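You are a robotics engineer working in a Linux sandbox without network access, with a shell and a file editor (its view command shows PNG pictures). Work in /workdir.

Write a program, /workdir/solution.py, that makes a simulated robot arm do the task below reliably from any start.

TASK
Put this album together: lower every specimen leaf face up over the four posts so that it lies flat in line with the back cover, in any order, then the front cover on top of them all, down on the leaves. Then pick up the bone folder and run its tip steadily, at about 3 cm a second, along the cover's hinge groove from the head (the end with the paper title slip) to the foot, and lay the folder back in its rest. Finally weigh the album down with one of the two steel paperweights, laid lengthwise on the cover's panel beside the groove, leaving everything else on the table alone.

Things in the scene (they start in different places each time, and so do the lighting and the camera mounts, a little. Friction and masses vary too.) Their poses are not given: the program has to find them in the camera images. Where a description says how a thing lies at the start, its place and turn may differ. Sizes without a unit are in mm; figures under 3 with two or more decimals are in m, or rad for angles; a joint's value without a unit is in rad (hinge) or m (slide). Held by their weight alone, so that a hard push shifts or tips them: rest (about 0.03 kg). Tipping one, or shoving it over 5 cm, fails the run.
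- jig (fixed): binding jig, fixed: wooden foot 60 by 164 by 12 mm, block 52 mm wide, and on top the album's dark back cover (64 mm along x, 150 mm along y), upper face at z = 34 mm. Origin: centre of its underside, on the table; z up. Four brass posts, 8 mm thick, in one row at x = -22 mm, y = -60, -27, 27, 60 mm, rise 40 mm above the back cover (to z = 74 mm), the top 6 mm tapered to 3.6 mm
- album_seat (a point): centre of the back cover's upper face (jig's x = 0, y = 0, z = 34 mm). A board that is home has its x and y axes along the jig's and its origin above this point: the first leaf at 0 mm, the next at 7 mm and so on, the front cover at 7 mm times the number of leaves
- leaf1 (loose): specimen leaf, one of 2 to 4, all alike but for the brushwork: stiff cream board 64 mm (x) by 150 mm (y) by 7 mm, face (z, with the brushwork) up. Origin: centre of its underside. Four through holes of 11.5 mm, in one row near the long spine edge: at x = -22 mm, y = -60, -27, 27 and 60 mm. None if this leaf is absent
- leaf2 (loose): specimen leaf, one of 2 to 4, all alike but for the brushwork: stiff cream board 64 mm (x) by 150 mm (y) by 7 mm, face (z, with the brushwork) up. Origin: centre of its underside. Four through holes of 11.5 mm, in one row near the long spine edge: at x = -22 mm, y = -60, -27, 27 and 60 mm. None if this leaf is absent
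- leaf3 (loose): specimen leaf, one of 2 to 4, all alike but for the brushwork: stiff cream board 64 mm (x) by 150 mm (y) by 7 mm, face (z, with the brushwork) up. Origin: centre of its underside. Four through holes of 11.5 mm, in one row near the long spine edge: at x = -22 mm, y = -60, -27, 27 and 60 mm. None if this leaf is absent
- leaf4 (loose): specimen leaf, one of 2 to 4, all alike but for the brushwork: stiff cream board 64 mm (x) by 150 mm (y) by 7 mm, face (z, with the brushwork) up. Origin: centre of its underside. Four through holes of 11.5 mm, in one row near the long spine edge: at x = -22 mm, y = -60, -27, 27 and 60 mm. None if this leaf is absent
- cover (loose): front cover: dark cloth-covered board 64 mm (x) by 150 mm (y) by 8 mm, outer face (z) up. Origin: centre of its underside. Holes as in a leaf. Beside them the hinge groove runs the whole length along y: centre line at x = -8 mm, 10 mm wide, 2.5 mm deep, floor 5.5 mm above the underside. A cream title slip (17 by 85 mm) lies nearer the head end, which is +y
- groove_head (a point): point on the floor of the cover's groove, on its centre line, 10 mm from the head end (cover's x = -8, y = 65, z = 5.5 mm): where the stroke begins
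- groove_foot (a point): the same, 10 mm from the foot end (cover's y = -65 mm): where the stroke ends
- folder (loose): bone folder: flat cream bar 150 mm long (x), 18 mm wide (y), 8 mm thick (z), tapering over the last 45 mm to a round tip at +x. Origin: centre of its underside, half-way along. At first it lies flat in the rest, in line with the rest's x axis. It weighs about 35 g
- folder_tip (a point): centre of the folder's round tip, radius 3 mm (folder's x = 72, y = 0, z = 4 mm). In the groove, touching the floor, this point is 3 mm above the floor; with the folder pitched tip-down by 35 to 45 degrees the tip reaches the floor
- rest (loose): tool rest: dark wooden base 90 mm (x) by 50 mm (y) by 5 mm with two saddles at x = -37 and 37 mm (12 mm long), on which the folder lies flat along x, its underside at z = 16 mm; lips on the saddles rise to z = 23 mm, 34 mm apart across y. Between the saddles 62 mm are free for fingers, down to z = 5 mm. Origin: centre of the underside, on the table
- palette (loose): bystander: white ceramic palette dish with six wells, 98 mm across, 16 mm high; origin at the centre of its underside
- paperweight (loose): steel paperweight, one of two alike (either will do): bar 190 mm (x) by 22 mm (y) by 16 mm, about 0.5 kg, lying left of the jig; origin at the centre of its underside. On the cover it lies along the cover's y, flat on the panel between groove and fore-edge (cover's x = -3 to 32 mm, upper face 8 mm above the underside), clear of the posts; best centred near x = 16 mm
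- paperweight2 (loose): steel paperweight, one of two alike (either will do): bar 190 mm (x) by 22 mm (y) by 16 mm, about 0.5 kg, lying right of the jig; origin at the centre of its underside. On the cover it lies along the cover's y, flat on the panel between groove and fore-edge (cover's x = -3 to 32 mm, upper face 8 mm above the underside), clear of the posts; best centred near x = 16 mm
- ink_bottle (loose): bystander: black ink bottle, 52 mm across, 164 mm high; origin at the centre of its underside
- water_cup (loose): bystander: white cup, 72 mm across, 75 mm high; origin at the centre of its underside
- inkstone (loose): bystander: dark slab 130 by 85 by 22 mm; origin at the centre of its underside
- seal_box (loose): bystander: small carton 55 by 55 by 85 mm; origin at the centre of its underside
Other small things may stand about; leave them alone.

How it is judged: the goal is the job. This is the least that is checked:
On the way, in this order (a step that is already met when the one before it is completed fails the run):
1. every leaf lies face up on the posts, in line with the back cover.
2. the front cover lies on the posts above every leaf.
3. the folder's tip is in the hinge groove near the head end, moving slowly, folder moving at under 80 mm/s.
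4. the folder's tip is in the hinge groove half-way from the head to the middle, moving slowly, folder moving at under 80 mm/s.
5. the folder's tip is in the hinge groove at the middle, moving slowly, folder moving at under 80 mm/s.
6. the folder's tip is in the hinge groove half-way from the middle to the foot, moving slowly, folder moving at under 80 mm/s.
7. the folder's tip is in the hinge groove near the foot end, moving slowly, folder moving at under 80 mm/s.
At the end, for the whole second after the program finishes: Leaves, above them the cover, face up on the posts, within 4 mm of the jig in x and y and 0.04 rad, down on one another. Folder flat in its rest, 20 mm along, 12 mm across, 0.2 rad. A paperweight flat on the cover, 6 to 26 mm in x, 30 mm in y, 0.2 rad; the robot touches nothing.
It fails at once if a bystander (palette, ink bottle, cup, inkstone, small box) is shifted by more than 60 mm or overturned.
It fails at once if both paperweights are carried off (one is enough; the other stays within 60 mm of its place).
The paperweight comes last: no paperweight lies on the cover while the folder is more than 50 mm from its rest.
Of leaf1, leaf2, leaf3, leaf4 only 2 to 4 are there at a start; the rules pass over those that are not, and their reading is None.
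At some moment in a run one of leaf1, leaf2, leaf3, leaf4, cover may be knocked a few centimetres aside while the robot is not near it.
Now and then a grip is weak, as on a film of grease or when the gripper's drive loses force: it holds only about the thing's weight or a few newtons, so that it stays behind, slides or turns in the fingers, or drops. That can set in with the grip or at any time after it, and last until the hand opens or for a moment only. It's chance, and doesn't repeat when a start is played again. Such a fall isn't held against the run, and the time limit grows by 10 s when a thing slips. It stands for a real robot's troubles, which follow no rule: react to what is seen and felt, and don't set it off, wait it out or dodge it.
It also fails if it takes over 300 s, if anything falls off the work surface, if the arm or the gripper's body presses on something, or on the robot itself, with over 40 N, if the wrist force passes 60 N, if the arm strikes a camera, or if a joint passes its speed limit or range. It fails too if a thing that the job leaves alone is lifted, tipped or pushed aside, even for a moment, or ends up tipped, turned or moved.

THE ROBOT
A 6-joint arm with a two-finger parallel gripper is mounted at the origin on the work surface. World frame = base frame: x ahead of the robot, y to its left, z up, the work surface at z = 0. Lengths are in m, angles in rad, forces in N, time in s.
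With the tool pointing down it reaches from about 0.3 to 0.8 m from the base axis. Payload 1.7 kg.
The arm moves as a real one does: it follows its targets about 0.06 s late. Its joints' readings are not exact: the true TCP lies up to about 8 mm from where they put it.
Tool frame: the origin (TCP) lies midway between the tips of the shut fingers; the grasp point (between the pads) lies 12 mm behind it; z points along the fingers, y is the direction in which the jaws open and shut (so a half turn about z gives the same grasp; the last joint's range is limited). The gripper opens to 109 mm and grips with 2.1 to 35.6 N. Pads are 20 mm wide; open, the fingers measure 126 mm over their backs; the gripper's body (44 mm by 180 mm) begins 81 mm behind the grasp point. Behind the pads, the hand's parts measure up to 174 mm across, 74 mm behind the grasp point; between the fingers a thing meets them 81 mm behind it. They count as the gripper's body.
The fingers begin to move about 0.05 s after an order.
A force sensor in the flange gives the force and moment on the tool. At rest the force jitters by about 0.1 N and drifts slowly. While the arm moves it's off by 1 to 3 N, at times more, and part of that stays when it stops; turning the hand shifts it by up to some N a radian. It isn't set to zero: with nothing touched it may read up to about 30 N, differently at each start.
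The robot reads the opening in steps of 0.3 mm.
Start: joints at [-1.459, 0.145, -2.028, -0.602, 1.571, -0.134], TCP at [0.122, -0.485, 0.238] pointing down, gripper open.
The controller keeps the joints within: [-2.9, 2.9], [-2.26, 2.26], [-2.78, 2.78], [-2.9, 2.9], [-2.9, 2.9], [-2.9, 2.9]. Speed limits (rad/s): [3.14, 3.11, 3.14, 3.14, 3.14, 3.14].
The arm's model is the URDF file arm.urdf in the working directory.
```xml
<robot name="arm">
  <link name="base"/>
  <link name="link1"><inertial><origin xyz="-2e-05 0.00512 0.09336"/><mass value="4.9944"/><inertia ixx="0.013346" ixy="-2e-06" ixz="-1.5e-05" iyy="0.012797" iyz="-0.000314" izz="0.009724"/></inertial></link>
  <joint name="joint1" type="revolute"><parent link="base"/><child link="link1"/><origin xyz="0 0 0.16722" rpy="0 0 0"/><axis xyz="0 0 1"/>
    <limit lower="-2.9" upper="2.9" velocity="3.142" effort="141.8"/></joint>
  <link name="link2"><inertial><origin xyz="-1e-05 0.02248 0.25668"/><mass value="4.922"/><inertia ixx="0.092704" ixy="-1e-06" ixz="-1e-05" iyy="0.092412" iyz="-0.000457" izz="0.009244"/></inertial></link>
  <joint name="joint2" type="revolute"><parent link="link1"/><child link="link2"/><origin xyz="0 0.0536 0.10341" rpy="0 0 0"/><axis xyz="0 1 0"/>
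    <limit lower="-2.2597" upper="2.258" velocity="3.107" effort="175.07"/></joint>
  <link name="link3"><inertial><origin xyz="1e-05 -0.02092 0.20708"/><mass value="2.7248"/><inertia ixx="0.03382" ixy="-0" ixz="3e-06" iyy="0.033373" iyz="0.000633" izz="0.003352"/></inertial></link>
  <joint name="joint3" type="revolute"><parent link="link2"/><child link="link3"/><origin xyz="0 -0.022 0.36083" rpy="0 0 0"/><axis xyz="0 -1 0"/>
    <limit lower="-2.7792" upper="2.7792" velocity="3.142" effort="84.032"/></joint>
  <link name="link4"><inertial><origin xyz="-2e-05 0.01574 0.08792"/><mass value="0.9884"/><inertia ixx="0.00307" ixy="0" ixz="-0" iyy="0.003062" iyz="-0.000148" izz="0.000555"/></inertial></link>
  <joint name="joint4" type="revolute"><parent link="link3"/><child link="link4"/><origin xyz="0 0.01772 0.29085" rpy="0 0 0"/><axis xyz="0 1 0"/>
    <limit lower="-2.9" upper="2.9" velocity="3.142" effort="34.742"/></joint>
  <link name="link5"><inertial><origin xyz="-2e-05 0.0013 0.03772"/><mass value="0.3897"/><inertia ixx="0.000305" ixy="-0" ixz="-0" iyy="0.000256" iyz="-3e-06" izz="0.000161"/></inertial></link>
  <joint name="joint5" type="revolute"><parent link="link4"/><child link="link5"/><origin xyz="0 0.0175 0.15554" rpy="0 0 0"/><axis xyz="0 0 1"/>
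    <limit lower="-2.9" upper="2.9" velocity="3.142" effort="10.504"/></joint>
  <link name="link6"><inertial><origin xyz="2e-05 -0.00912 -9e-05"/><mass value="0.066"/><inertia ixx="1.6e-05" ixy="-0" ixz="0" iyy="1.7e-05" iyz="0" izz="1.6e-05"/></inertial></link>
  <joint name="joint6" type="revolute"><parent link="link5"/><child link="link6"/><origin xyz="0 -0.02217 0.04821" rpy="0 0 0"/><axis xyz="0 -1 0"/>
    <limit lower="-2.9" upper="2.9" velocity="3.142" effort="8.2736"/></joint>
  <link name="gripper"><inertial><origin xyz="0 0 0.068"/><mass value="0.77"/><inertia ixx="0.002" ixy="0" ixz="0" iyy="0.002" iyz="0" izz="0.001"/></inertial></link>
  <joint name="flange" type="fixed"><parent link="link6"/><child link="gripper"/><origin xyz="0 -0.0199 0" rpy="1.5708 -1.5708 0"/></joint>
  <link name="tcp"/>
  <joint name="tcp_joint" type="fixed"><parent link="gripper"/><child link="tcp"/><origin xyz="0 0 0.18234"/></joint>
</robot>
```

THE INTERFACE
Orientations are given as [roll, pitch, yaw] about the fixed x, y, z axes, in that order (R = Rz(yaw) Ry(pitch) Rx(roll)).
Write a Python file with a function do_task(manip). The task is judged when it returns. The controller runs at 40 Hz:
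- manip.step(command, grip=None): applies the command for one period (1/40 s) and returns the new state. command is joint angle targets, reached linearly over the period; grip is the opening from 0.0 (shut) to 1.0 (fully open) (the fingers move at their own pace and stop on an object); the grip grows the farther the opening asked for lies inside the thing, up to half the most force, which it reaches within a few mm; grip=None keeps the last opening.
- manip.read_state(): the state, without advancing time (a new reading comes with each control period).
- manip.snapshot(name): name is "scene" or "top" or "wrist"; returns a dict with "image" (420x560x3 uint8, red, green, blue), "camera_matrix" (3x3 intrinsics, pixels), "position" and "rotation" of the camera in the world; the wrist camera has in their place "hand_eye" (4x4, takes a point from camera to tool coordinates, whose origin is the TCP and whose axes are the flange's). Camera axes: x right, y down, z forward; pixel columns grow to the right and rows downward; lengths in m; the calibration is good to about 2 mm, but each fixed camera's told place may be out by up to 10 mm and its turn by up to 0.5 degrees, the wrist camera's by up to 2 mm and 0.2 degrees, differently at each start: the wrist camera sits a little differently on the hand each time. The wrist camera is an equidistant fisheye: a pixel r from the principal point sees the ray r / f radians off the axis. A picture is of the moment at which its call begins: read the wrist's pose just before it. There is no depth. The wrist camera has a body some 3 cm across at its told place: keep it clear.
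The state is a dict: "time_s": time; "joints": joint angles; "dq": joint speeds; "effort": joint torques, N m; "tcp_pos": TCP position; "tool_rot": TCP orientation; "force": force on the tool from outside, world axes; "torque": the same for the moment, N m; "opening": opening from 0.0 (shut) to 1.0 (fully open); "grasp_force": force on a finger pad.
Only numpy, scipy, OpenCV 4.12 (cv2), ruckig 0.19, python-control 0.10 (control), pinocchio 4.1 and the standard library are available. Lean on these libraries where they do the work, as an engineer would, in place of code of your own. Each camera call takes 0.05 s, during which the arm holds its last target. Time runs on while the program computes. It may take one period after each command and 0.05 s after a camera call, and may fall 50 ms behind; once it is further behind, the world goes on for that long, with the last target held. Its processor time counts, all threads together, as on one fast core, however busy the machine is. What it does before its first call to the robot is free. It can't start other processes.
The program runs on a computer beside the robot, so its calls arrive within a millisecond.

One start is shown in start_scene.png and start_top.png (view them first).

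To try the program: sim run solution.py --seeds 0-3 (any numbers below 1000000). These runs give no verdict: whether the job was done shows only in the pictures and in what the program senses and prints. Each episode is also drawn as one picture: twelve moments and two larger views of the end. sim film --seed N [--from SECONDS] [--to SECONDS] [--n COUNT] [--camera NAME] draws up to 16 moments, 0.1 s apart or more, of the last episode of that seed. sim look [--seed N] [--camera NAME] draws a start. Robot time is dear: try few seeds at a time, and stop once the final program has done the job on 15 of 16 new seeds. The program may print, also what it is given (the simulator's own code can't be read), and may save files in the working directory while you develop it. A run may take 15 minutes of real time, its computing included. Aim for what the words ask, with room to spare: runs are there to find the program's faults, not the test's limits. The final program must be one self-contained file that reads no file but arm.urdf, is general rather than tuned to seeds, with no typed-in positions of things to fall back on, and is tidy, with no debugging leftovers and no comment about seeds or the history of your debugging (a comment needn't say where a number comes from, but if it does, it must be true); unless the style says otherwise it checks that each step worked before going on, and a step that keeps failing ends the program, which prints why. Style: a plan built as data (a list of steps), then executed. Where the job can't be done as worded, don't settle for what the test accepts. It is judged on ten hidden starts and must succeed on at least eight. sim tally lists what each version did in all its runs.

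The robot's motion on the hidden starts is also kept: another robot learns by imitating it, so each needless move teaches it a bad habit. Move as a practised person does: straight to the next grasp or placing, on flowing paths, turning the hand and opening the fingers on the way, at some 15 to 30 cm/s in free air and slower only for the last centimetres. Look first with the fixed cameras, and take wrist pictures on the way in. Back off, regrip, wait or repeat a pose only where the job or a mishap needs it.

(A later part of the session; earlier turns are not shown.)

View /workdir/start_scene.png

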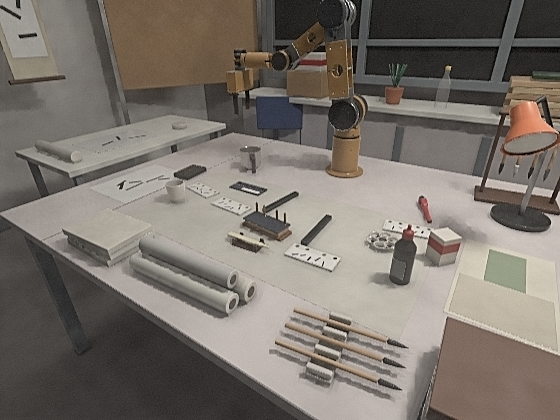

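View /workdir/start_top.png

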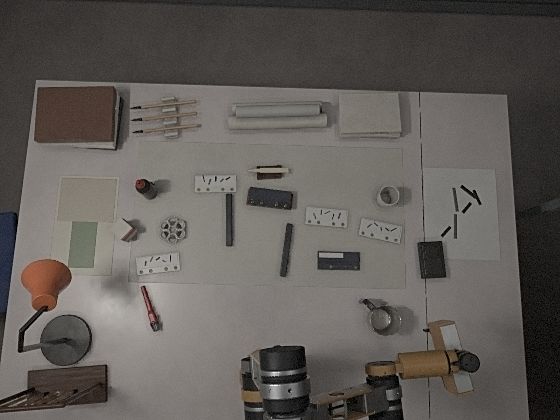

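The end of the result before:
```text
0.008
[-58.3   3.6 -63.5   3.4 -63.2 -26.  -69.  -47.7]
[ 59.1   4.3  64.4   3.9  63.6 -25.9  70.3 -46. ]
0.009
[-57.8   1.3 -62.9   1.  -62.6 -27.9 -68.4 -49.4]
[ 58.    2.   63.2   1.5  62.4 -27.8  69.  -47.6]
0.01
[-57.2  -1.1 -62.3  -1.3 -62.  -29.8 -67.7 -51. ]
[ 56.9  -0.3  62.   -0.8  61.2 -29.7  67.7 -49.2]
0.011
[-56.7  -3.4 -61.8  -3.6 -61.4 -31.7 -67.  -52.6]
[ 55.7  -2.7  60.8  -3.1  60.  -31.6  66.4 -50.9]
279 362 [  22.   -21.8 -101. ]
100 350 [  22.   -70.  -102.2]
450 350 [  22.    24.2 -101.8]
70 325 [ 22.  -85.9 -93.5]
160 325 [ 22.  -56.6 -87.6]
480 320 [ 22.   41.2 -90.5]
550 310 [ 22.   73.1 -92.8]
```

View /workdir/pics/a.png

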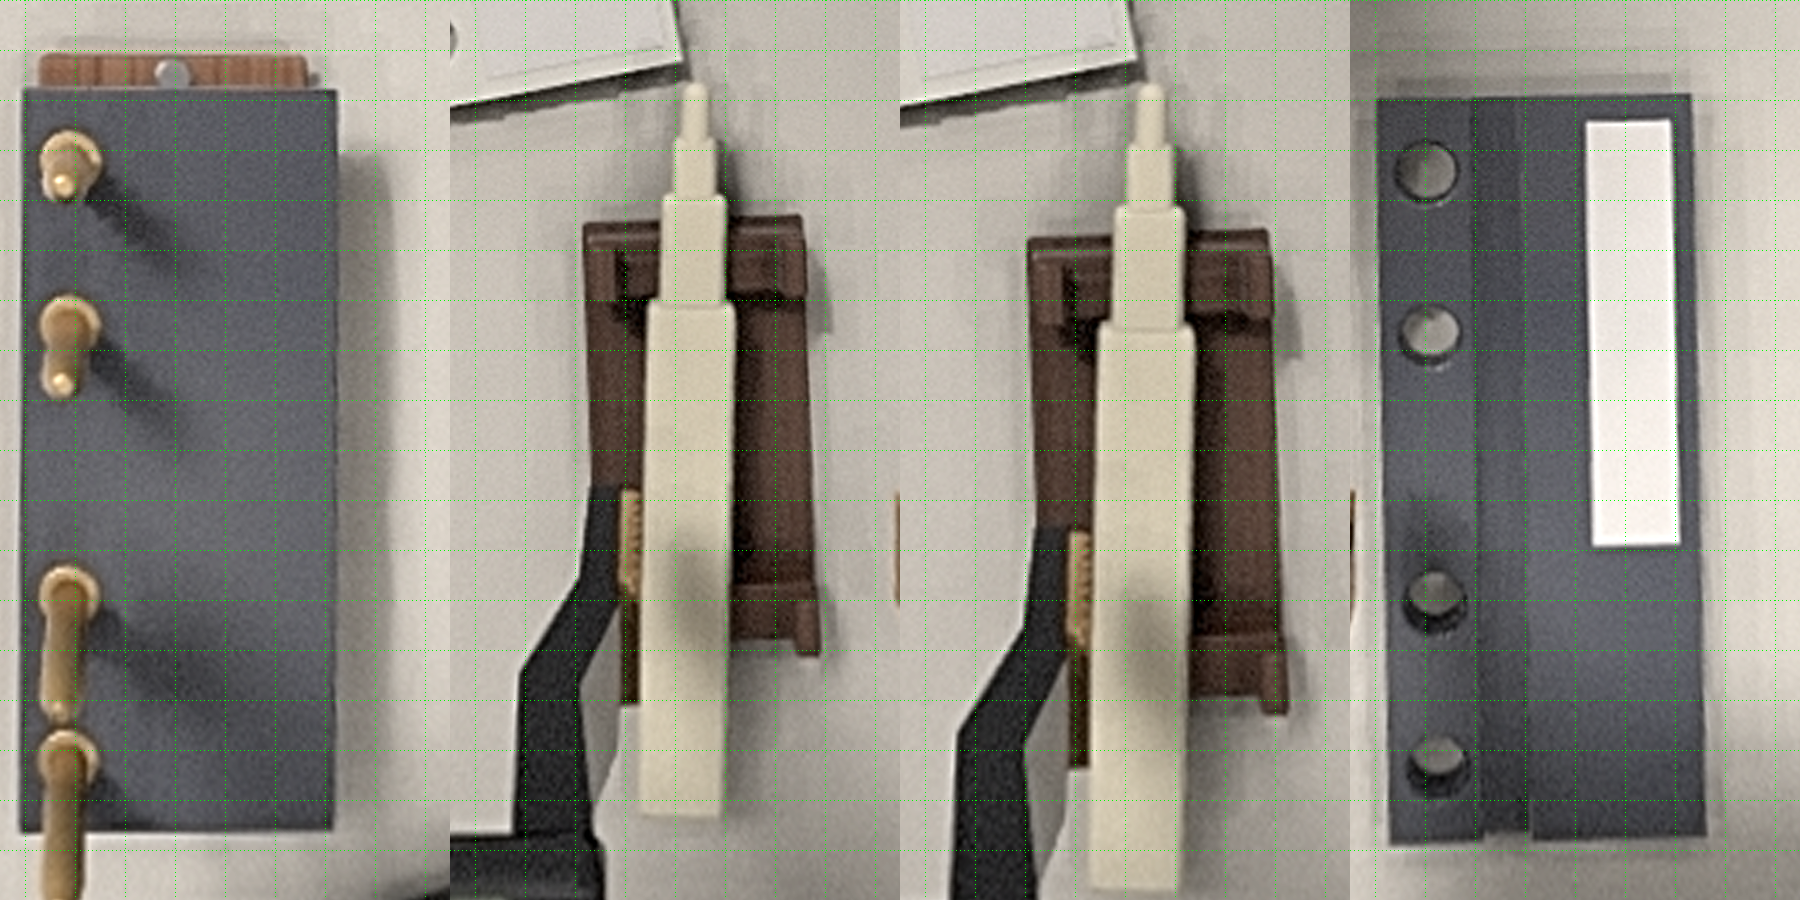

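```bash
cd /workdir; cat > part1.py <<'E'
"""Bind an album: stack leaves and cover on the posts, crease the hinge, weigh it down.

The top camera finds the things; the wrist camera measures them on the way in, and in the hand,
by fitting their known edges. The hand's path is a sum of overlapping smooth moves, so that it
rounds its corners and takes corrections without stopping. Lengths are in m unless marked MM.
"""
from collections import deque, namedtuple
from dataclasses import dataclass, replace

import cv2
import numpy as np
import pinocchio as pin
import ruckig
from scipy.spatial.transform import Rotation

MM = 1e-3
DT = 1 / 40
MAX_OPENING = 0.109
POST_X, POST_YS, POST_TOP = -22, (-60, -27, 27, 60), 0.074
SEAT_Z, LEAF_THICKNESS = 0.034, 0.007
GROOVE_HEAD, GROOVE_FOOT = np.array([[-8, 65, 5.5], [-8, -65, 5.5]]) * MM
FOLDER_TIP, TIP_RADIUS = np.array([72, 0, 4]) * MM, 0.003


class Mishap(Exception):
    """A step did not work out; it may be tried again."""


# ---------------------------------------------------------------- poses

def frame(position=(0, 0, 0), rpy=(0, 0, 0)):
    pose = np.eye(4)
    pose[:3, :3] = pin.rpy.rpyToMatrix(*map(float, rpy))
    pose[:3, 3] = position
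    return pose


def apply(pose, points):
    return points @ pose[:3, :3].T + pose[:3, 3]


def inv(pose):
    return np.linalg.inv(pose)


def twist(pose):
    """Shift and rotation vector of a pose."""
    return np.r_[pose[:3, 3], pin.log3(pose[:3, :3].copy())]


def yaw_of(pose):
    return np.arctan2(pose[1, 0], pose[0, 0])


def tilt_of(pose):
    return np.arccos(np.clip(pose[2, 2], -1, 1))


def apart(a, b):
    """Distance between two poses as seen from above."""
    return np.linalg.norm(a[:2, 3] - b[:2, 3])


def raised(pose, height):
    return frame((0, 0, height)) @ pose


# ---------------------------------------------------------------- edge models

# One row per edge point: where it is, which way the edge runs, which way is out of the thing,
# +1 if the thing is the brighter side, the height of the wall below it that looks like the thing
# itself, and the radius if the point stands for the side of an upright cylinder.
EDGE = np.dtype([("point", float, 3), ("along", float, 3), ("out", float, 3),
                 ("bright", float), ("wall", float), ("radius", float), ("part", int)])
OUTLINE, MARKS, EXTRAS = range(3)


def edge_rows(points, along, out, bright, wall=0.0, radius=0.0, part=OUTLINE):
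    rows = np.zeros(len(points), EDGE)
    rows["point"], rows["along"], rows["out"] = np.asarray(points) * MM, along, out
    rows["bright"], rows["wall"], rows["radius"], rows["part"] = bright, wall * MM, radius * MM, part
    return rows


def line(a, b, bright, up=(0, 0, 1), spacing=3.0, **kw):
    """Straight edge from a to b (mm); the thing lies to its left, seen from `up`."""
    a, b = np.array(a, float), np.array(b, float)
    length = np.linalg.norm(b - a)
    count = max(1, round(length / spacing))
    along = (b - a) / length
    points = a + np.outer((np.arange(count) + 0.5) / count, b - a)
    return edge_rows(points, along, np.cross(along, up), bright, **kw)


def polyline(corners, z, bright, **kw):
    return np.concatenate([line((*a, z), (*b, z), bright, **kw) for a, b in zip(corners, corners[1:])])


def rectangle(x0, x1, y0, y1, z, bright, **kw):
    return polyline([(x0, y0), (x1, y0), (x1, y1), (x0, y1), (x0, y0)], z, bright, **kw)


def post_rings(radius, z, bright, count=20):
    turn = np.arange(count) * 2 * np.pi / count
    out = np.c_[np.cos(turn), np.sin(turn), 0 * turn]
    return np.concatenate([edge_rows(out * radius + (POST_X, y, z), np.cross((0, 0, 1), out), out,
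                                     bright, part=MARKS) for y in POST_YS])


def post_sides():
    points = [(POST_X, y, z) for y in POST_YS for z in range(46, 68, 3)]
    return np.concatenate([edge_rows(points, (0, 0, 1), (0, 0, 0), 1, radius=r, part=EXTRAS)
                           for r in (-4, 4)])


def folder_edges():
    half = [(-75, 0), (-75, -9), (30, -9), (30, -6.5), (52, -6.5), (52, -4.5), (62.5, -4.5),
            (62.5, -3), (73.5, -3), (75, 0)]
    edges = polyline(half + [(x, -y) for x, y in half[-2::-1]], 7.5, 1, wall=7.0, spacing=2.0)
    edges["part"][edges["point"][:, 0] > 0.029] = MARKS
    return edges


def finger_edges():
    """Front outline of the fully open fingers, in the tool frame."""
    profile = [(58.2, 0.0), (62.7, 0.0), (62.1, -29.0), (68.2, -49.0)]
    edges = []
    for side in (1, -1):
        for (y0, z0), (y1, z1) in zip(profile, profile[1:]):
            edges.append(line((9.5, side * y0, z0), (9.5, side * y1, z1), -1, up=(-side, 0, 0),
                              spacing=0.5 if z0 == z1 else 1.5))
    return np.concatenate(edges)


@dataclass(frozen=True, eq=False)
class Shape:
    name: str
    edges: np.ndarray
    channel: tuple          # mix of red, green and blue in which the edges show best
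    size: tuple             # extent along x and y, and height of the upper face
    grip_z: float = 0.0     # height of the fingertips above the underside in a grasp
    grip_shift: float = 0.0  # grasp point along the long axis

    @property
    def long_axis(self):
        return int(self.size[1] > self.size[0])

    @property
    def width(self):
        return min(self.size[:2])

    def corners(self):
        x, y, z = self.size
        return np.array([[-x, -y, 2 * z], [x, -y, 2 * z], [x, y, 2 * z], [-x, y, 2 * z]]) / 2

    def shift(self, a, b):
        """The most that a corner moves between two poses."""
        return np.linalg.norm(apply(a, self.corners()) - apply(b, self.corners()), axis=1).max()


GREY, BRASS, CREAM = (1 / 3, 1 / 3, 1 / 3), (1.6, 0.0, -0.6), (0.0, 2.5, -1.5)
LEAF = Shape("leaf", np.r_[rectangle(-32, 32, -75, 75, 7, 1), post_rings(5.75, 7, -1)],
             GREY, (0.064, 0.150, 0.007), grip_z=0.002)
COVER = Shape("cover", np.r_[rectangle(-32, 32, -75, 75, 8, -1, wall=8),
                             rectangle(10.5, 27.5, -15.5, 69.5, 8, 1, spacing=2.0, part=MARKS)],
              GREY, (0.064, 0.150, 0.008), grip_z=0.002)
JIG = Shape("jig", np.r_[rectangle(-32, 32, -75, 75, 34, -1, wall=4), post_rings(6.2, 34.5, 1), post_sides()],
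            BRASS, (0.064, 0.150, SEAT_Z))
FOLDER = Shape("folder", folder_edges(), CREAM, (0.150, 0.018, 0.008), grip_z=-0.005, grip_shift=-0.005)
REST = Shape("rest", rectangle(-45, 45, -25, 25, 5, -1, wall=5), GREY, (0.090, 0.050, 0.005))
WEIGHT = Shape("paperweight", rectangle(-95, 95, -11, 11, 15.5, -1, wall=15, spacing=2.0),
               GREY, (0.190, 0.022, 0.016), grip_z=0.004)
FINGERS = Shape("fingers", finger_edges(), GREY, (0.02, 0.126, 0.0))

# How far a fit may stray from its prior: shifts along and turns about the thing's own axes.
ON_TABLE = (0.05, 0.05, 1e-5, 1e-4, 1e-4, 1.0)
LYING = (0.05, 0.05, 0.005, 0.004, 0.004, 1.0)
ANYHOW = (0.05, 0.05, 0.02, 0.3, 0.3, 1.0)


# ---------------------------------------------------------------- vision

Fit = namedtuple("Fit", "pose support")


class View:
    """A picture with its camera's pose. `clear` marks the pixels that the hand does not hide."""

    def __init__(self, picture, pose, fisheye):
        self.image = cv2.GaussianBlur(picture["image"].astype(np.float32), (0, 0), 0.6)
        self.matrix, self.pose, self.fisheye = picture["camera_matrix"], pose, fisheye
        self.to_camera = inv(pose)
        self.clear = np.zeros(self.image.shape[:2], np.uint8)
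        self.clear[3:-3, 3:-3] = 1

    def project(self, points):
        p = apply(self.to_camera, points)
        if self.fisheye:
            r = np.hypot(p[..., 0], p[..., 1]) + 1e-12
            scale = np.arctan2(r, p[..., 2]) / r
        else:
            scale = 1 / p[..., 2]
        return p[..., :2] * scale[..., None] * np.diag(self.matrix)[:2] + self.matrix[:2, 2]

    def sample(self, pixels, channel):
        """Brightness at a 2-D array of pixels, and whether each is in plain sight."""
        pixels = pixels.astype(np.float32)
        values = cv2.remap(self.image, pixels, None, cv2.INTER_LINEAR) @ np.float32(channel)
        return values, cv2.remap(self.clear, pixels, None, cv2.INTER_NEAREST) > 0

    def hide(self, corners):
        """Mark what lies behind a polygon, given by its corners in the world."""
        rim = np.concatenate([np.linspace(a, b, 8) for a, b in zip(corners, np.roll(corners, -1, 0))])
        outline = [np.round(self.project(rim)).astype(np.int32)]
        cv2.fillPoly(self.clear, outline, 0)
        cv2.polylines(self.clear, outline, True, 0, 4)

    def hide_hand(self, tool, opening):
        body = [(22, -110, -98), (22, 110, -98), (22, 110, -150), (22, -110, -150)]
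        self.hide(apply(tool, np.array(body) * MM))
        for side in (1, -1):
            for outline in ([(10, 0, 0), (10, 8.5, 0), (10, 8.5, -29), (-10, 8.5, -29), (-10, 0, -29), (-10, 0, 0)],
                            [(10, 0, -24), (10, 8.5, -29), (10, 15, -50), (10, 15, -85), (-10, 15, -85),
                             (-10, 0, -85), (-10, 0, -24)],
                            [(20, 2, -80), (20, 34, -80), (20, 34, -110), (20, 2, -110)]):
                self.hide(apply(tool, (np.array(outline) * MM + (0, opening / 2, 0)) * (1, side, 1)))

    def slopes(self, plane, xs, ys, channel):
        """Brightness gradient on a grid in a plane, per cell and relative to the brightness."""
        grid = np.stack([*np.meshgrid(xs, ys), np.zeros((len(ys), len(xs)))], -1)
        values, clear = self.sample(self.project(apply(plane, grid)), channel)
        values = cv2.GaussianBlur(values, (0, 0), 0.6)
        slope = np.dstack([cv2.Sobel(values, -1, 1, 0), cv2.Sobel(values, -1, 0, 1)]) / 8
        clear = cv2.erode(clear.astype(np.uint8), np.ones((3, 3)))
        return slope * (clear / (np.abs(values) + 20))[..., None]


def find_edges(view, shape, pose, reach):
    """Look across each model edge, up to `reach` pixels, for the picture's edge.

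    Returns the points, the pixel shift across the edge per metre of their motion, the pixel
    offsets to the edges found (nan where there is none), and which points are in sight.
    """
    e = shape.edges
    to_eye = apply(inv(pose), view.pose[:3, 3]) - e["point"]
    sideways = np.cross(to_eye, (0, 0, 1))
    sideways /= np.linalg.norm(sideways, axis=1, keepdims=True)
    out = e["out"] + sideways * np.sign(e["radius"])[:, None]
    points = e["point"] + sideways * e["radius"][:, None]
    points[:, 2] -= e["wall"] * ((out * to_eye).sum(1) > 0)
    points = apply(pose, points)

    pixels = view.project(points)
    jacobian = np.stack([view.project(points + step) - pixels for step in np.eye(3) * 1e-5], -1) / 1e-5
    along = np.einsum("nij,nj->ni", jacobian, e["along"] @ pose[:3, :3].T)
    across = along[:, ::-1] * (1, -1) / np.linalg.norm(along, axis=1, keepdims=True)
    gain = np.einsum("ni,nij->nj", across, jacobian)
    outward = np.where((gain * (out @ pose[:3, :3].T)).sum(1) < 0, -1, 1)[:, None]
    across, gain = across * outward, gain * outward

    steps = np.arange(-reach - 1.5, reach + 1.6, 0.5)
    values, clear = view.sample(pixels[:, None] + steps[:, None] * across[:, None], shape.channel)
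    fall = (values[:, :-4] - values[:, 4:]) * e["bright"][:, None]
    middle, offsets = fall[:, 1:-1], steps[3:-3]
    peak = (middle >= fall[:, :-2]) & (middle > fall[:, 2:]) & (middle > 3 + 0.025 * np.abs(values[:, 3:-3]))
    best = np.argmax(peak * np.abs(middle) * np.exp(-0.5 * (offsets / reach) ** 2), 1)
    rows = np.arange(len(e))
    before, top, after = (fall[rows, best + k] for k in range(3))
    offset = offsets[best] + 0.25 * (after - before) / np.maximum(2 * top - before - after, 1e-6)
    seen = clear[:, np.abs(steps) <= 1.5].all(1)
    return points, gain, np.where(peak[rows, best] & seen, offset, np.nan), seen


def fit(view, shape, prior, spread, reaches=(6, 4, 2, 2)):
    """Fit a shape's edges to a picture. Support is the share of them met, in the worst part."""
    pose, stiffness = prior.copy(), 1 / np.square(spread)
    for reach in reaches:
        points, gain, offset, _ = find_edges(view, shape, pose, reach)
        ok = np.isfinite(offset)
        rows = np.c_[gain @ pose[:3, :3], np.cross(points - pose[:3, 3], gain) @ pose[:3, :3]][ok]
        strayed, step = twist(inv(prior) @ pose), np.zeros(6)
        for scale in (0.5, 0.3, 0.2, 0.2):
            weights = 1 / (1 + ((offset[ok] - rows @ step) / (scale * reach)) ** 2) ** 2
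            step = np.linalg.solve((rows.T * weights) @ rows + np.diag(stiffness),
                                   (rows.T * weights) @ offset[ok] - stiffness * strayed)
        pose = pose @ pin.SE3(pin.exp3(step[3:]), step[:3]).homogeneous
    _, _, offset, seen = find_edges(view, shape, pose, 2)
    met, part = np.abs(offset) < 1.0, shape.edges["part"]
    shares = [met[part == k].sum() / max(seen[part == k].sum(), 0.4 * (part == k).sum())
              for k in (OUTLINE, MARKS) if (part == k).any()]
    return Fit(pose, min(shares))


def search(view, shape, centre, extent, yaws, cell, count):
    """The `count` level poses within `extent` of `centre` that best match the shape's edges."""
    edges = shape.edges[shape.edges["radius"] == 0]
    rim = int(np.linalg.norm(edges["point"][:, :2], axis=1).max() / cell) + 2
    xs, ys = (np.arange(-n, n + 1) * cell for n in (np.broadcast_to(extent, 2) / cell).astype(int) + rim)
    slope = view.slopes(frame(centre + (0, 0, shape.size[2])), xs, ys, shape.channel)
    slope /= np.sqrt(np.square(slope).sum(-1, keepdims=True) + 0.04 ** 2)
    slope = cv2.GaussianBlur(slope.astype(np.float32), (0, 0), 0.6)
    scores = []
    for yaw in yaws:
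        turn = frame(rpy=(0, 0, yaw))
        cells = np.round(apply(turn, edges["point"])[:, :2] / cell).astype(int) + rim
        template = np.zeros((2 * rim + 1, 2 * rim + 1, 2), np.float32)
        np.add.at(template, (cells[:, 1], cells[:, 0]), -apply(turn, edges["out"])[:, :2] * edges["bright"][:, None])
        scores.append(cv2.matchTemplate(slope, template, cv2.TM_CCORR))
    scores, poses = np.array(scores), []
    for _ in range(count):
        k, row, column = np.unravel_index(scores.argmax(), scores.shape)
        poses.append(frame(centre + (xs[column + rim], ys[row + rim], 0), (0, 0, yaws[k])))
        near = int(0.03 / cell)
        alike = np.cos(np.asarray(yaws) - yaws[k]) > (-2 if shape is WEIGHT else 0)
        scores[alike, max(row - near, 0):row + near + 1, max(column - near, 0):column + near + 1] = -np.inf
    return poses


def survey(view, shape, height=0.0, count=4):
    """Fits of a shape anywhere within the arm's reach in a top picture, best first."""
    yaws = np.arange(0, np.pi if shape is WEIGHT else 2 * np.pi, np.pi / 24)
    poses = search(view, shape, np.array([0.5, 0, height]), (0.27, 0.55), yaws, 0.004, count)
    return sorted((fit(view, shape, pose, ON_TABLE, (2, 2)) for pose in poses), key=lambda f: -f.support)
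E
cat > t1.py <<'E'
from part1 import *
import pickle,glob,time
np.set_printoptions(precision=1,suppress=True,linewidth=200)
for f in sorted(glob.glob('data/start*')):
    d=pickle.load(open(f,'rb'));p=d['top'];v=View(p,frame(p['position'],p['rotation']),False)
    print(f)
    for sh,h,n in((LEAF,0,8),(COVER,0,3),(JIG,0,3),(FOLDER,.016,3),(REST,0,3),(WEIGHT,0,4)):
        t=time.time();r=survey(v,sh,h,n);print('  ',sh.name,'%.0fms'%((time.time()-t)*1e3),' '.join('[%.2f %.2f %.2f|%.2f]'%(*x.pose[:2,3],yaw_of(x.pose),x.support) for x in r))
    w=d['wrist'];v=View(w,w['hand_eye'],True);r=fit(v,FINGERS,np.eye(4),(.003,.003,.003,1e-4,1e-4,.002),(7,5,3,2,2));print('   fingers',twist(r.pose)*1e3,r.support)
E
OPENBLAS_NUM_THREADS=1 python3 t1.py
```

```text
data/start0_933.pkl
   leaf 211ms [0.60 -0.10 0.05|0.99] [0.40 -0.34 0.25|0.98] [0.59 0.30 0.28|0.97] [0.51 -0.22 -0.07|0.94] [0.45 0.17 1.94|0.25] [0.66 -0.52 -1.58|0.14] [0.36 -0.52 -1.58|0.07] [0.36 -0.52 1.56|0.00]
   cover 187ms [0.46 0.37 0.06|0.94] [0.44 0.37 -3.10|0.42] [0.48 0.07 -0.29|0.04]
   jig 190ms [0.46 0.36 0.04|0.84] [0.48 0.08 -0.30|0.82] [0.46 0.37 -3.03|0.26]
   folder 183ms [0.65 0.16 1.64|0.94] [0.65 0.16 -1.56|0.52] [0.65 0.13 -1.51|0.41]
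   rest 177ms [0.66 0.15 1.70|0.89] [0.66 0.15 -1.44|0.89] [0.68 0.46 0.99|0.57]
   paperweight 114ms [0.47 -0.05 0.01|0.93] [0.43 -0.05 0.02|0.73] [0.40 0.20 0.25|0.58] [0.23 0.40 0.54|0.42]
   fingers [-0.4 -0.1 -0.8  0.  -0.  -0.7] 1.0
data/start1_1149.pkl
   leaf 205ms [0.63 0.17 0.06|1.00] [0.41 -0.18 -0.18|0.95] [0.33 0.31 -0.28|0.94] [0.64 -0.24 1.68|0.28] [0.34 -0.50 -1.57|0.06] [0.64 -0.50 1.58|0.00] [0.34 -0.50 1.57|0.00] [0.73 -0.50 1.57|0.00]
   cover 187ms [0.40 -0.37 -0.30|0.91] [0.39 -0.41 -0.30|0.56] [0.66 -0.13 0.06|0.42]
   jig 186ms [0.55 -0.01 0.27|0.61] [0.40 -0.37 -0.31|0.60] [0.39 -0.37 2.84|0.31]
   folder 180ms [0.68 -0.10 1.53|0.96] [0.67 -0.10 -1.55|0.57] [0.67 -0.14 -1.60|0.28]
   rest 174ms [0.67 -0.10 1.54|0.91] [0.67 -0.10 -1.61|0.91] [0.40 -0.34 1.36|0.52]
   paperweight 109ms [0.45 0.14 0.09|0.99] [0.62 -0.20 0.10|0.97] [0.49 0.14 0.09|0.75] [0.65 -0.20 0.10|0.74]
   fingers [-0.  -2.  -0.5  0.  -0.  -0. ] 1.0
data/start2_1153.pkl
   leaf 196ms [0.64 -0.21 0.33|0.95] [0.60 0.29 -0.03|0.93] [0.42 -0.33 -0.06|0.92] [0.53 -0.41 -0.14|0.92] [0.43 -0.29 -0.04|0.50] [0.60 0.33 -0.02|0.50] [0.55 0.24 -1.47|0.39] [0.43 -0.25 1.63|0.30]
   cover 187ms [0.43 0.36 0.20|0.86] [0.43 0.39 0.20|0.46] [0.64 -0.07 -0.16|0.18]
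   jig 188ms [0.43 0.35 0.18|0.90] [0.43 -0.05 -0.26|0.79] [0.43 0.35 -2.94|0.24]
   folder 184ms [0.66 -0.04 1.39|0.81] [0.65 -0.05 -1.75|0.72] [0.65 -0.08 -1.75|0.11]
   rest 174ms [0.66 -0.04 1.39|0.93] [0.66 -0.04 -1.75|0.93] [0.64 0.50 0.90|0.68]
   paperweight 112ms [0.48 0.19 0.14|1.00] [0.42 -0.21 0.06|1.00] [0.50 0.19 0.14|0.87] [0.45 -0.20 0.06|0.79]
   fingers [ 1.1 -0.6  1.2  0.  -0.  -0.4] 1.0
data/start3_1150.pkl
   leaf 192ms [0.40 0.38 0.58|1.00] [0.65 0.23 -0.02|0.99] [0.59 0.40 0.21|0.94] [0.65 0.19 -0.03|0.50] [0.48 -0.53 1.63|0.23] [0.70 -0.53 -1.57|0.03] [0.70 -0.53 1.57|0.00] [0.76 -0.53 -1.57|0.00]
   cover 189ms [0.46 -0.41 -0.34|0.87] [0.46 -0.41 2.77|0.53] [0.46 -0.30 -1.88|0.29]
   jig 184ms [0.45 -0.40 -0.36|0.96] [0.52 -0.09 0.05|0.67] [0.45 -0.40 2.80|0.20]
   folder 179ms [0.71 -0.12 1.38|0.91] [0.70 -0.14 -1.73|0.67] [0.46 -0.32 2.89|0.43]
   rest 185ms [0.70 -0.12 1.39|0.94] [0.67 0.50 0.91|0.69] [0.67 0.50 -2.23|0.69]
   paperweight 126ms [0.51 0.13 0.10|1.00] [0.49 -0.29 2.94|1.00] [0.54 0.13 0.10|0.87] [0.58 0.14 0.09|0.74]
   fingers [ 0.8 -0.6 -0.9 -0.  -0.   0.3] 1.0
data/start4_1152.pkl
   leaf 195ms [0.48 -0.26 -0.16|0.99] [0.65 -0.27 -0.07|0.96] [0.35 -0.29 -0.38|0.95] [0.48 -0.22 -0.15|0.50] [0.60 0.19 1.84|0.20] [0.36 -0.52 1.57|0.11] [0.59 0.34 -2.90|0.04] [0.36 -0.52 -1.58|0.00]
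   cover 188ms [0.52 0.37 0.28|0.82] [0.43 -0.08 -0.23|0.38] [0.66 0.42 -0.67|0.22]
   jig 186ms [0.44 -0.05 -0.24|0.78] [0.51 0.36 0.26|0.78] [0.43 -0.08 -0.25|0.51]
   folder 182ms [0.56 0.06 1.29|0.98] [0.56 0.05 -1.85|0.67] [0.56 0.09 -1.75|0.46]
   rest 174ms [0.56 0.06 1.33|0.88] [0.67 0.45 0.89|0.62] [0.67 0.45 -2.25|0.62]
   paperweight 108ms [0.58 -0.12 -0.03|0.94] [0.60 0.25 0.29|0.88] [0.61 -0.12 -0.03|0.79] [0.56 0.24 0.28|0.69]
   fingers [-0.9 -0.5  0.2 -0.   0.   0.9] 1.0
data/start5_1676.pkl
   leaf 192ms [0.58 0.24 -0.16|0.99] [0.63 -0.22 -0.07|0.99] [0.38 -0.27 0.10|0.95] [0.55 -0.52 -1.57|0.15] [0.49 -0.06 -0.30|0.10] [0.50 -0.03 -0.27|0.06] [0.49 -0.07 2.90|0.01] [0.55 -0.52 1.57|0.00]
   cover 185ms [0.40 0.42 -0.15|1.00] [0.40 0.45 -0.15|0.60] [0.43 -0.03 -0.14|0.18]
   jig 182ms [0.43 -0.01 -0.13|0.71] [0.40 0.41 -0.16|0.56] [0.40 0.41 3.00|0.26]
   folder 178ms [0.52 -0.03 1.29|0.93] [0.52 -0.04 -1.82|0.68] [0.51 -0.08 -1.87|0.15]
   rest 173ms [0.53 -0.03 1.31|0.89] [0.53 -0.03 -1.83|0.89] [0.65 0.41 0.90|0.48]
   paperweight 111ms [0.44 -0.15 0.01|1.00] [0.44 0.28 0.48|0.93] [0.47 -0.15 0.00|0.81] [0.40 -0.15 0.01|0.73]
   fingers [ 2.  -0.3  0.8 -0.  -0.   0.7] 1.0
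data/start6_1708.pkl
   leaf 195ms [0.67 0.12 -0.22|0.99] [0.49 -0.37 -0.29|0.95] [0.42 -0.20 -0.09|0.94] [0.63 -0.27 -0.01|0.92] [0.63 -0.24 -0.00|0.50] [0.48 -0.40 -0.31|0.50] [0.48 0.29 -1.32|0.33] [0.53 0.29 -1.47|0.26]
   cover 182ms [0.41 0.39 -0.10|0.88] [0.67 -0.12 0.03|0.27] [0.48 0.05 -0.07|0.05]
   jig 186ms [0.41 0.38 -0.11|0.95] [0.48 0.05 -0.07|0.91] [0.41 0.38 3.04|0.25]
   folder 185ms [0.68 -0.11 1.52|0.96] [0.68 -0.12 -1.58|0.57] [0.68 -0.14 1.54|0.54]
   rest 175ms [0.68 -0.11 1.50|0.90] [0.68 -0.11 -1.64|0.90] [0.64 0.47 0.90|0.62]
   paperweight 109ms [0.49 -0.08 3.04|1.00] [0.53 0.25 0.10|0.97] [0.51 0.25 0.10|0.82] [0.46 -0.08 3.04|0.80]
   fingers [ 0.6 -0.1 -1.3 -0.  -0.   0.3] 1.0
data/start7_1711.pkl
   leaf 189ms [0.52 -0.20 0.66|1.00] [0.66 -0.17 0.18|0.99] [0.44 -0.39 -0.40|0.98] [0.52 0.40 0.11|0.87] [0.53 0.37 0.10|0.50] [0.52 0.38 -3.03|0.50] [0.41 -0.47 -0.38|0.37] [0.52 -0.20 -2.48|0.07]
   cover 196ms [0.37 0.35 -0.10|0.92] [0.37 0.35 3.02|0.50] [0.54 0.13 0.27|0.29]
   jig 202ms [0.42 0.08 -0.16|0.72] [0.37 0.34 -0.12|0.55] [0.36 0.34 3.04|0.25]
   folder 187ms [0.56 0.13 1.72|0.85] [0.56 0.12 -1.41|0.69] [0.56 0.10 1.68|0.57]
   rest 178ms [0.56 0.13 1.75|0.93] [0.64 0.47 0.92|0.65] [0.64 0.47 -2.22|0.65]
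   paperweight 117ms [0.56 0.28 0.00|1.00] [0.58 -0.07 0.06|1.00] [0.54 -0.07 0.06|0.79] [0.53 0.28 0.00|0.79]
   fingers [ 0.6 -1.1 -0.6  0.  -0.  -0.3] 1.0
```

```bash
cd /workdir; cat > dbg.py <<'E'
import numpy as np,cv2
def draw(S,v,sh,pose,z=2):
    im=cv2.resize(np.clip(v.image[...,::-1]*(.8+.5*v.clear[...,None]),0,255).astype('u1'),None,fx=z,fy=z,interpolation=cv2.INTER_CUBIC)
    p,g,o,seen=S.find_edges(v,sh,pose,2)
    for (a,b),k,s in zip((v.project(p)+.5)*z-.5,o,seen):
        cv2.circle(im,(int(round(a)),int(round(b))),1,(0,255,0) if abs(k)<1 else (0,0,255) if s else (255,0,0),-1)
    return im
E
cat > t2.py <<'E'
from part1 import *
import part1,dbg
import pickle,glob,time
np.set_printoptions(precision=1,suppress=True,linewidth=200)
log,pics=pickle.load(open('data/p2.pkl','rb'))
w=pics[0];r=fit(View(w,w['hand_eye'],True),FINGERS,np.eye(4),(.003,.003,.003,1e-4,1e-4,.002),(7,5,3,2,2));H=inv(r.pose)@w['hand_eye']
L=(LEAF,(.507,-.222,0),-.07);W=(WEIGHT,(.47,-.055,0),0);J=(JIG,(.48,.08,0),-.3);F=(FOLDER,(.65,.16,.016),1.64);C=(COVER,(.46,.37,0),.06);Rr=(REST,(.65,.16,0),1.64)
ims=[]
for i,(sh,c,yaw) in [(1,L),(2,L),(3,L),(13,L),(14,L),(4,W),(5,W),(6,J),(4,J),(7,J),(8,J),(16,J),(17,J),(9,F),(10,F),(9,Rr),(10,Rr),(11,C),(12,C)]:
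    p=pics[i];s=p['state'];T=frame(s['tcp_pos'],s['tool_rot']);t=time.time();v=View(p,T@H,True);v.hide_hand(T,s['opening']*.109)
    if i>=16: v.hide(apply(T,np.array([[.076,.033,-.005],[.076,-.033,-.005],[-.076,-.033,-.005],[-.076,.033,-.005]])))
    ps=search(v,sh,np.array(c),.06,yaw+np.arange(-.6,.61,.1),.003,1);t1=time.time()
    r=fit(v,sh,ps[0],LYING);t2=time.time();r2=fit(v,sh,r.pose,ANYHOW,(2,2))
    print(i,sh.name,'%.0f %.0fms'%((t1-t)*1e3,(t2-t1)*1e3),r.pose[:3,3]*1e3,pin.rpy.matrixToRpy(r.pose[:3,:3])*1e3,'%.2f'%r.support,r2.pose[:3,3]*1e3,pin.rpy.matrixToRpy(r2.pose[:3,:3])*1e3,'%.2f'%r2.support)
    if (i,sh) in [(14,LEAF),(5,WEIGHT),(8,JIG),(16,JIG),(10,FOLDER),(12,COVER)]:ims.append(dbg.draw(part1,v,sh,r.pose)[140:780,260:900])
cv2.imwrite('pics/a.png',np.vstack([np.hstack(ims[:3]),np.hstack(ims[3:])]))
E
OPENBLAS_NUM_THREADS=1 python3 t2.py
```

View /workdir/pics/a.png

```text
1 leaf 20 3ms [ 498.1 -219.9   -6.4] [ -0.2   0.5 -58.6] 0.99 [ 498.  -219.9   -6.4] [ -1.   12.4 -58.7] 0.99
2 leaf 20 3ms [ 498.1 -220.8   -6.4] [ -0.5   0.3 -58.2] 0.99 [ 498.  -220.8   -6.5] [ -4.1   8.8 -58.2] 0.99
3 leaf 15 3ms [ 498.6 -221.    -5.9] [ -0.6   0.6 -58.3] 0.99 [ 498.6 -221.    -5.8] [ -0.7  14.7 -58.6] 1.00
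13 leaf 15 3ms [ 498.8 -221.1   -5.9] [  0.9   0.2 -59.2] 0.82 [ 498.8 -221.1   -5.9] [  4.4   7.7 -58.8] 0.93
14 leaf 15 3ms [ 498.9 -221.2   -5.9] [  0.8   0.3 -58.2] 0.74 [ 498.9 -221.1   -5.8] [  8.9  17.9 -57.1] 0.94
4 paperweight 17 3ms [457.9 -53.6  -8.8] [-2.1 -0.3 21. ] 0.99 [458.  -54.5  -8.2] [-75.2  -0.9  21.2] 0.98
5 paperweight 17 3ms [465.2 -54.3 -15.4] [-1.2  0.5 21.5] 0.94 [464.4 -54.3 -13.2] [-26.7  17.   19.8] 0.95
6 jig 16 3ms [470.4  80.8  -5.6] [  -0.4    0.7 -285.1] 0.84 [470.1  80.7  -5.4] [  -6.7    6.7 -286. ] 0.85
4 jig 15 3ms [471.3  82.4  -6.6] [  -0.8    0.8 -284.5] 0.84 [470.9  82.2  -6.2] [  -5.3    6.6 -285. ] 0.84
7 jig 15 3ms [470.   80.2  -6.2] [   0.4    0.  -285.4] 0.86 [470.   80.2  -6.1] [   0.8   -0.8 -285.5] 0.88
8 jig 16 3ms [470.5  80.1  -5.6] [   1.2    0.5 -285.1] 0.85 [470.4  80.2  -5.5] [   6.     4.9 -285.6] 0.85
16 jig 17 3ms [470.7  80.4  -4.6] [  -0.    -0.2 -285.4] 0.81 [471.2  80.4  -4.2] [   3.8  -18.  -285.8] 0.80
17 jig 16 3ms [470.5  80.3  -5.5] [  -0.1   -0.1 -283.5] 0.72 [469.6  79.6  -7.3] [ -18.9   13.8 -281.6] 0.77
9 folder 15 2ms [639.4 155.9   8.7] [  -0.1   -0.3 1643.4] 0.76 [638.9 155.2   9.7] [  68.2  -31.  1646.8] 0.70
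10 folder 15 2ms [640.  154.9   8.1] [  -0.2   -0.3 1642.8] 0.70 [639.9 155.8  14.5] [   4.4  -77.  1653.4] 0.52
9 rest 13 2ms [643.1 154.2  -9.2] [   0.1   -0.  1705. ] 0.80 [643.1 154.1 -10.1] [   7.3   -9.5 1705.9] 0.80
10 rest 12 2ms [643.7 154.1  -8.6] [   0.1    0.  1705.6] 0.77 [643.7 154.1  -9.2] [   1.3  -10.7 1706.3] 0.77
11 cover 15 3ms [447.8 367.6  -5.4] [ 0.3 -0.2 58.4] 0.99 [447.9 367.6  -5.4] [  2.  -11.3  58.6] 0.99
12 cover 15 3ms [448.4 367.7  -5.2] [ 0.3 -0.1 58. ] 0.98 [448.5 367.7  -5.3] [ 0.2 -8.3 58. ] 0.98
```

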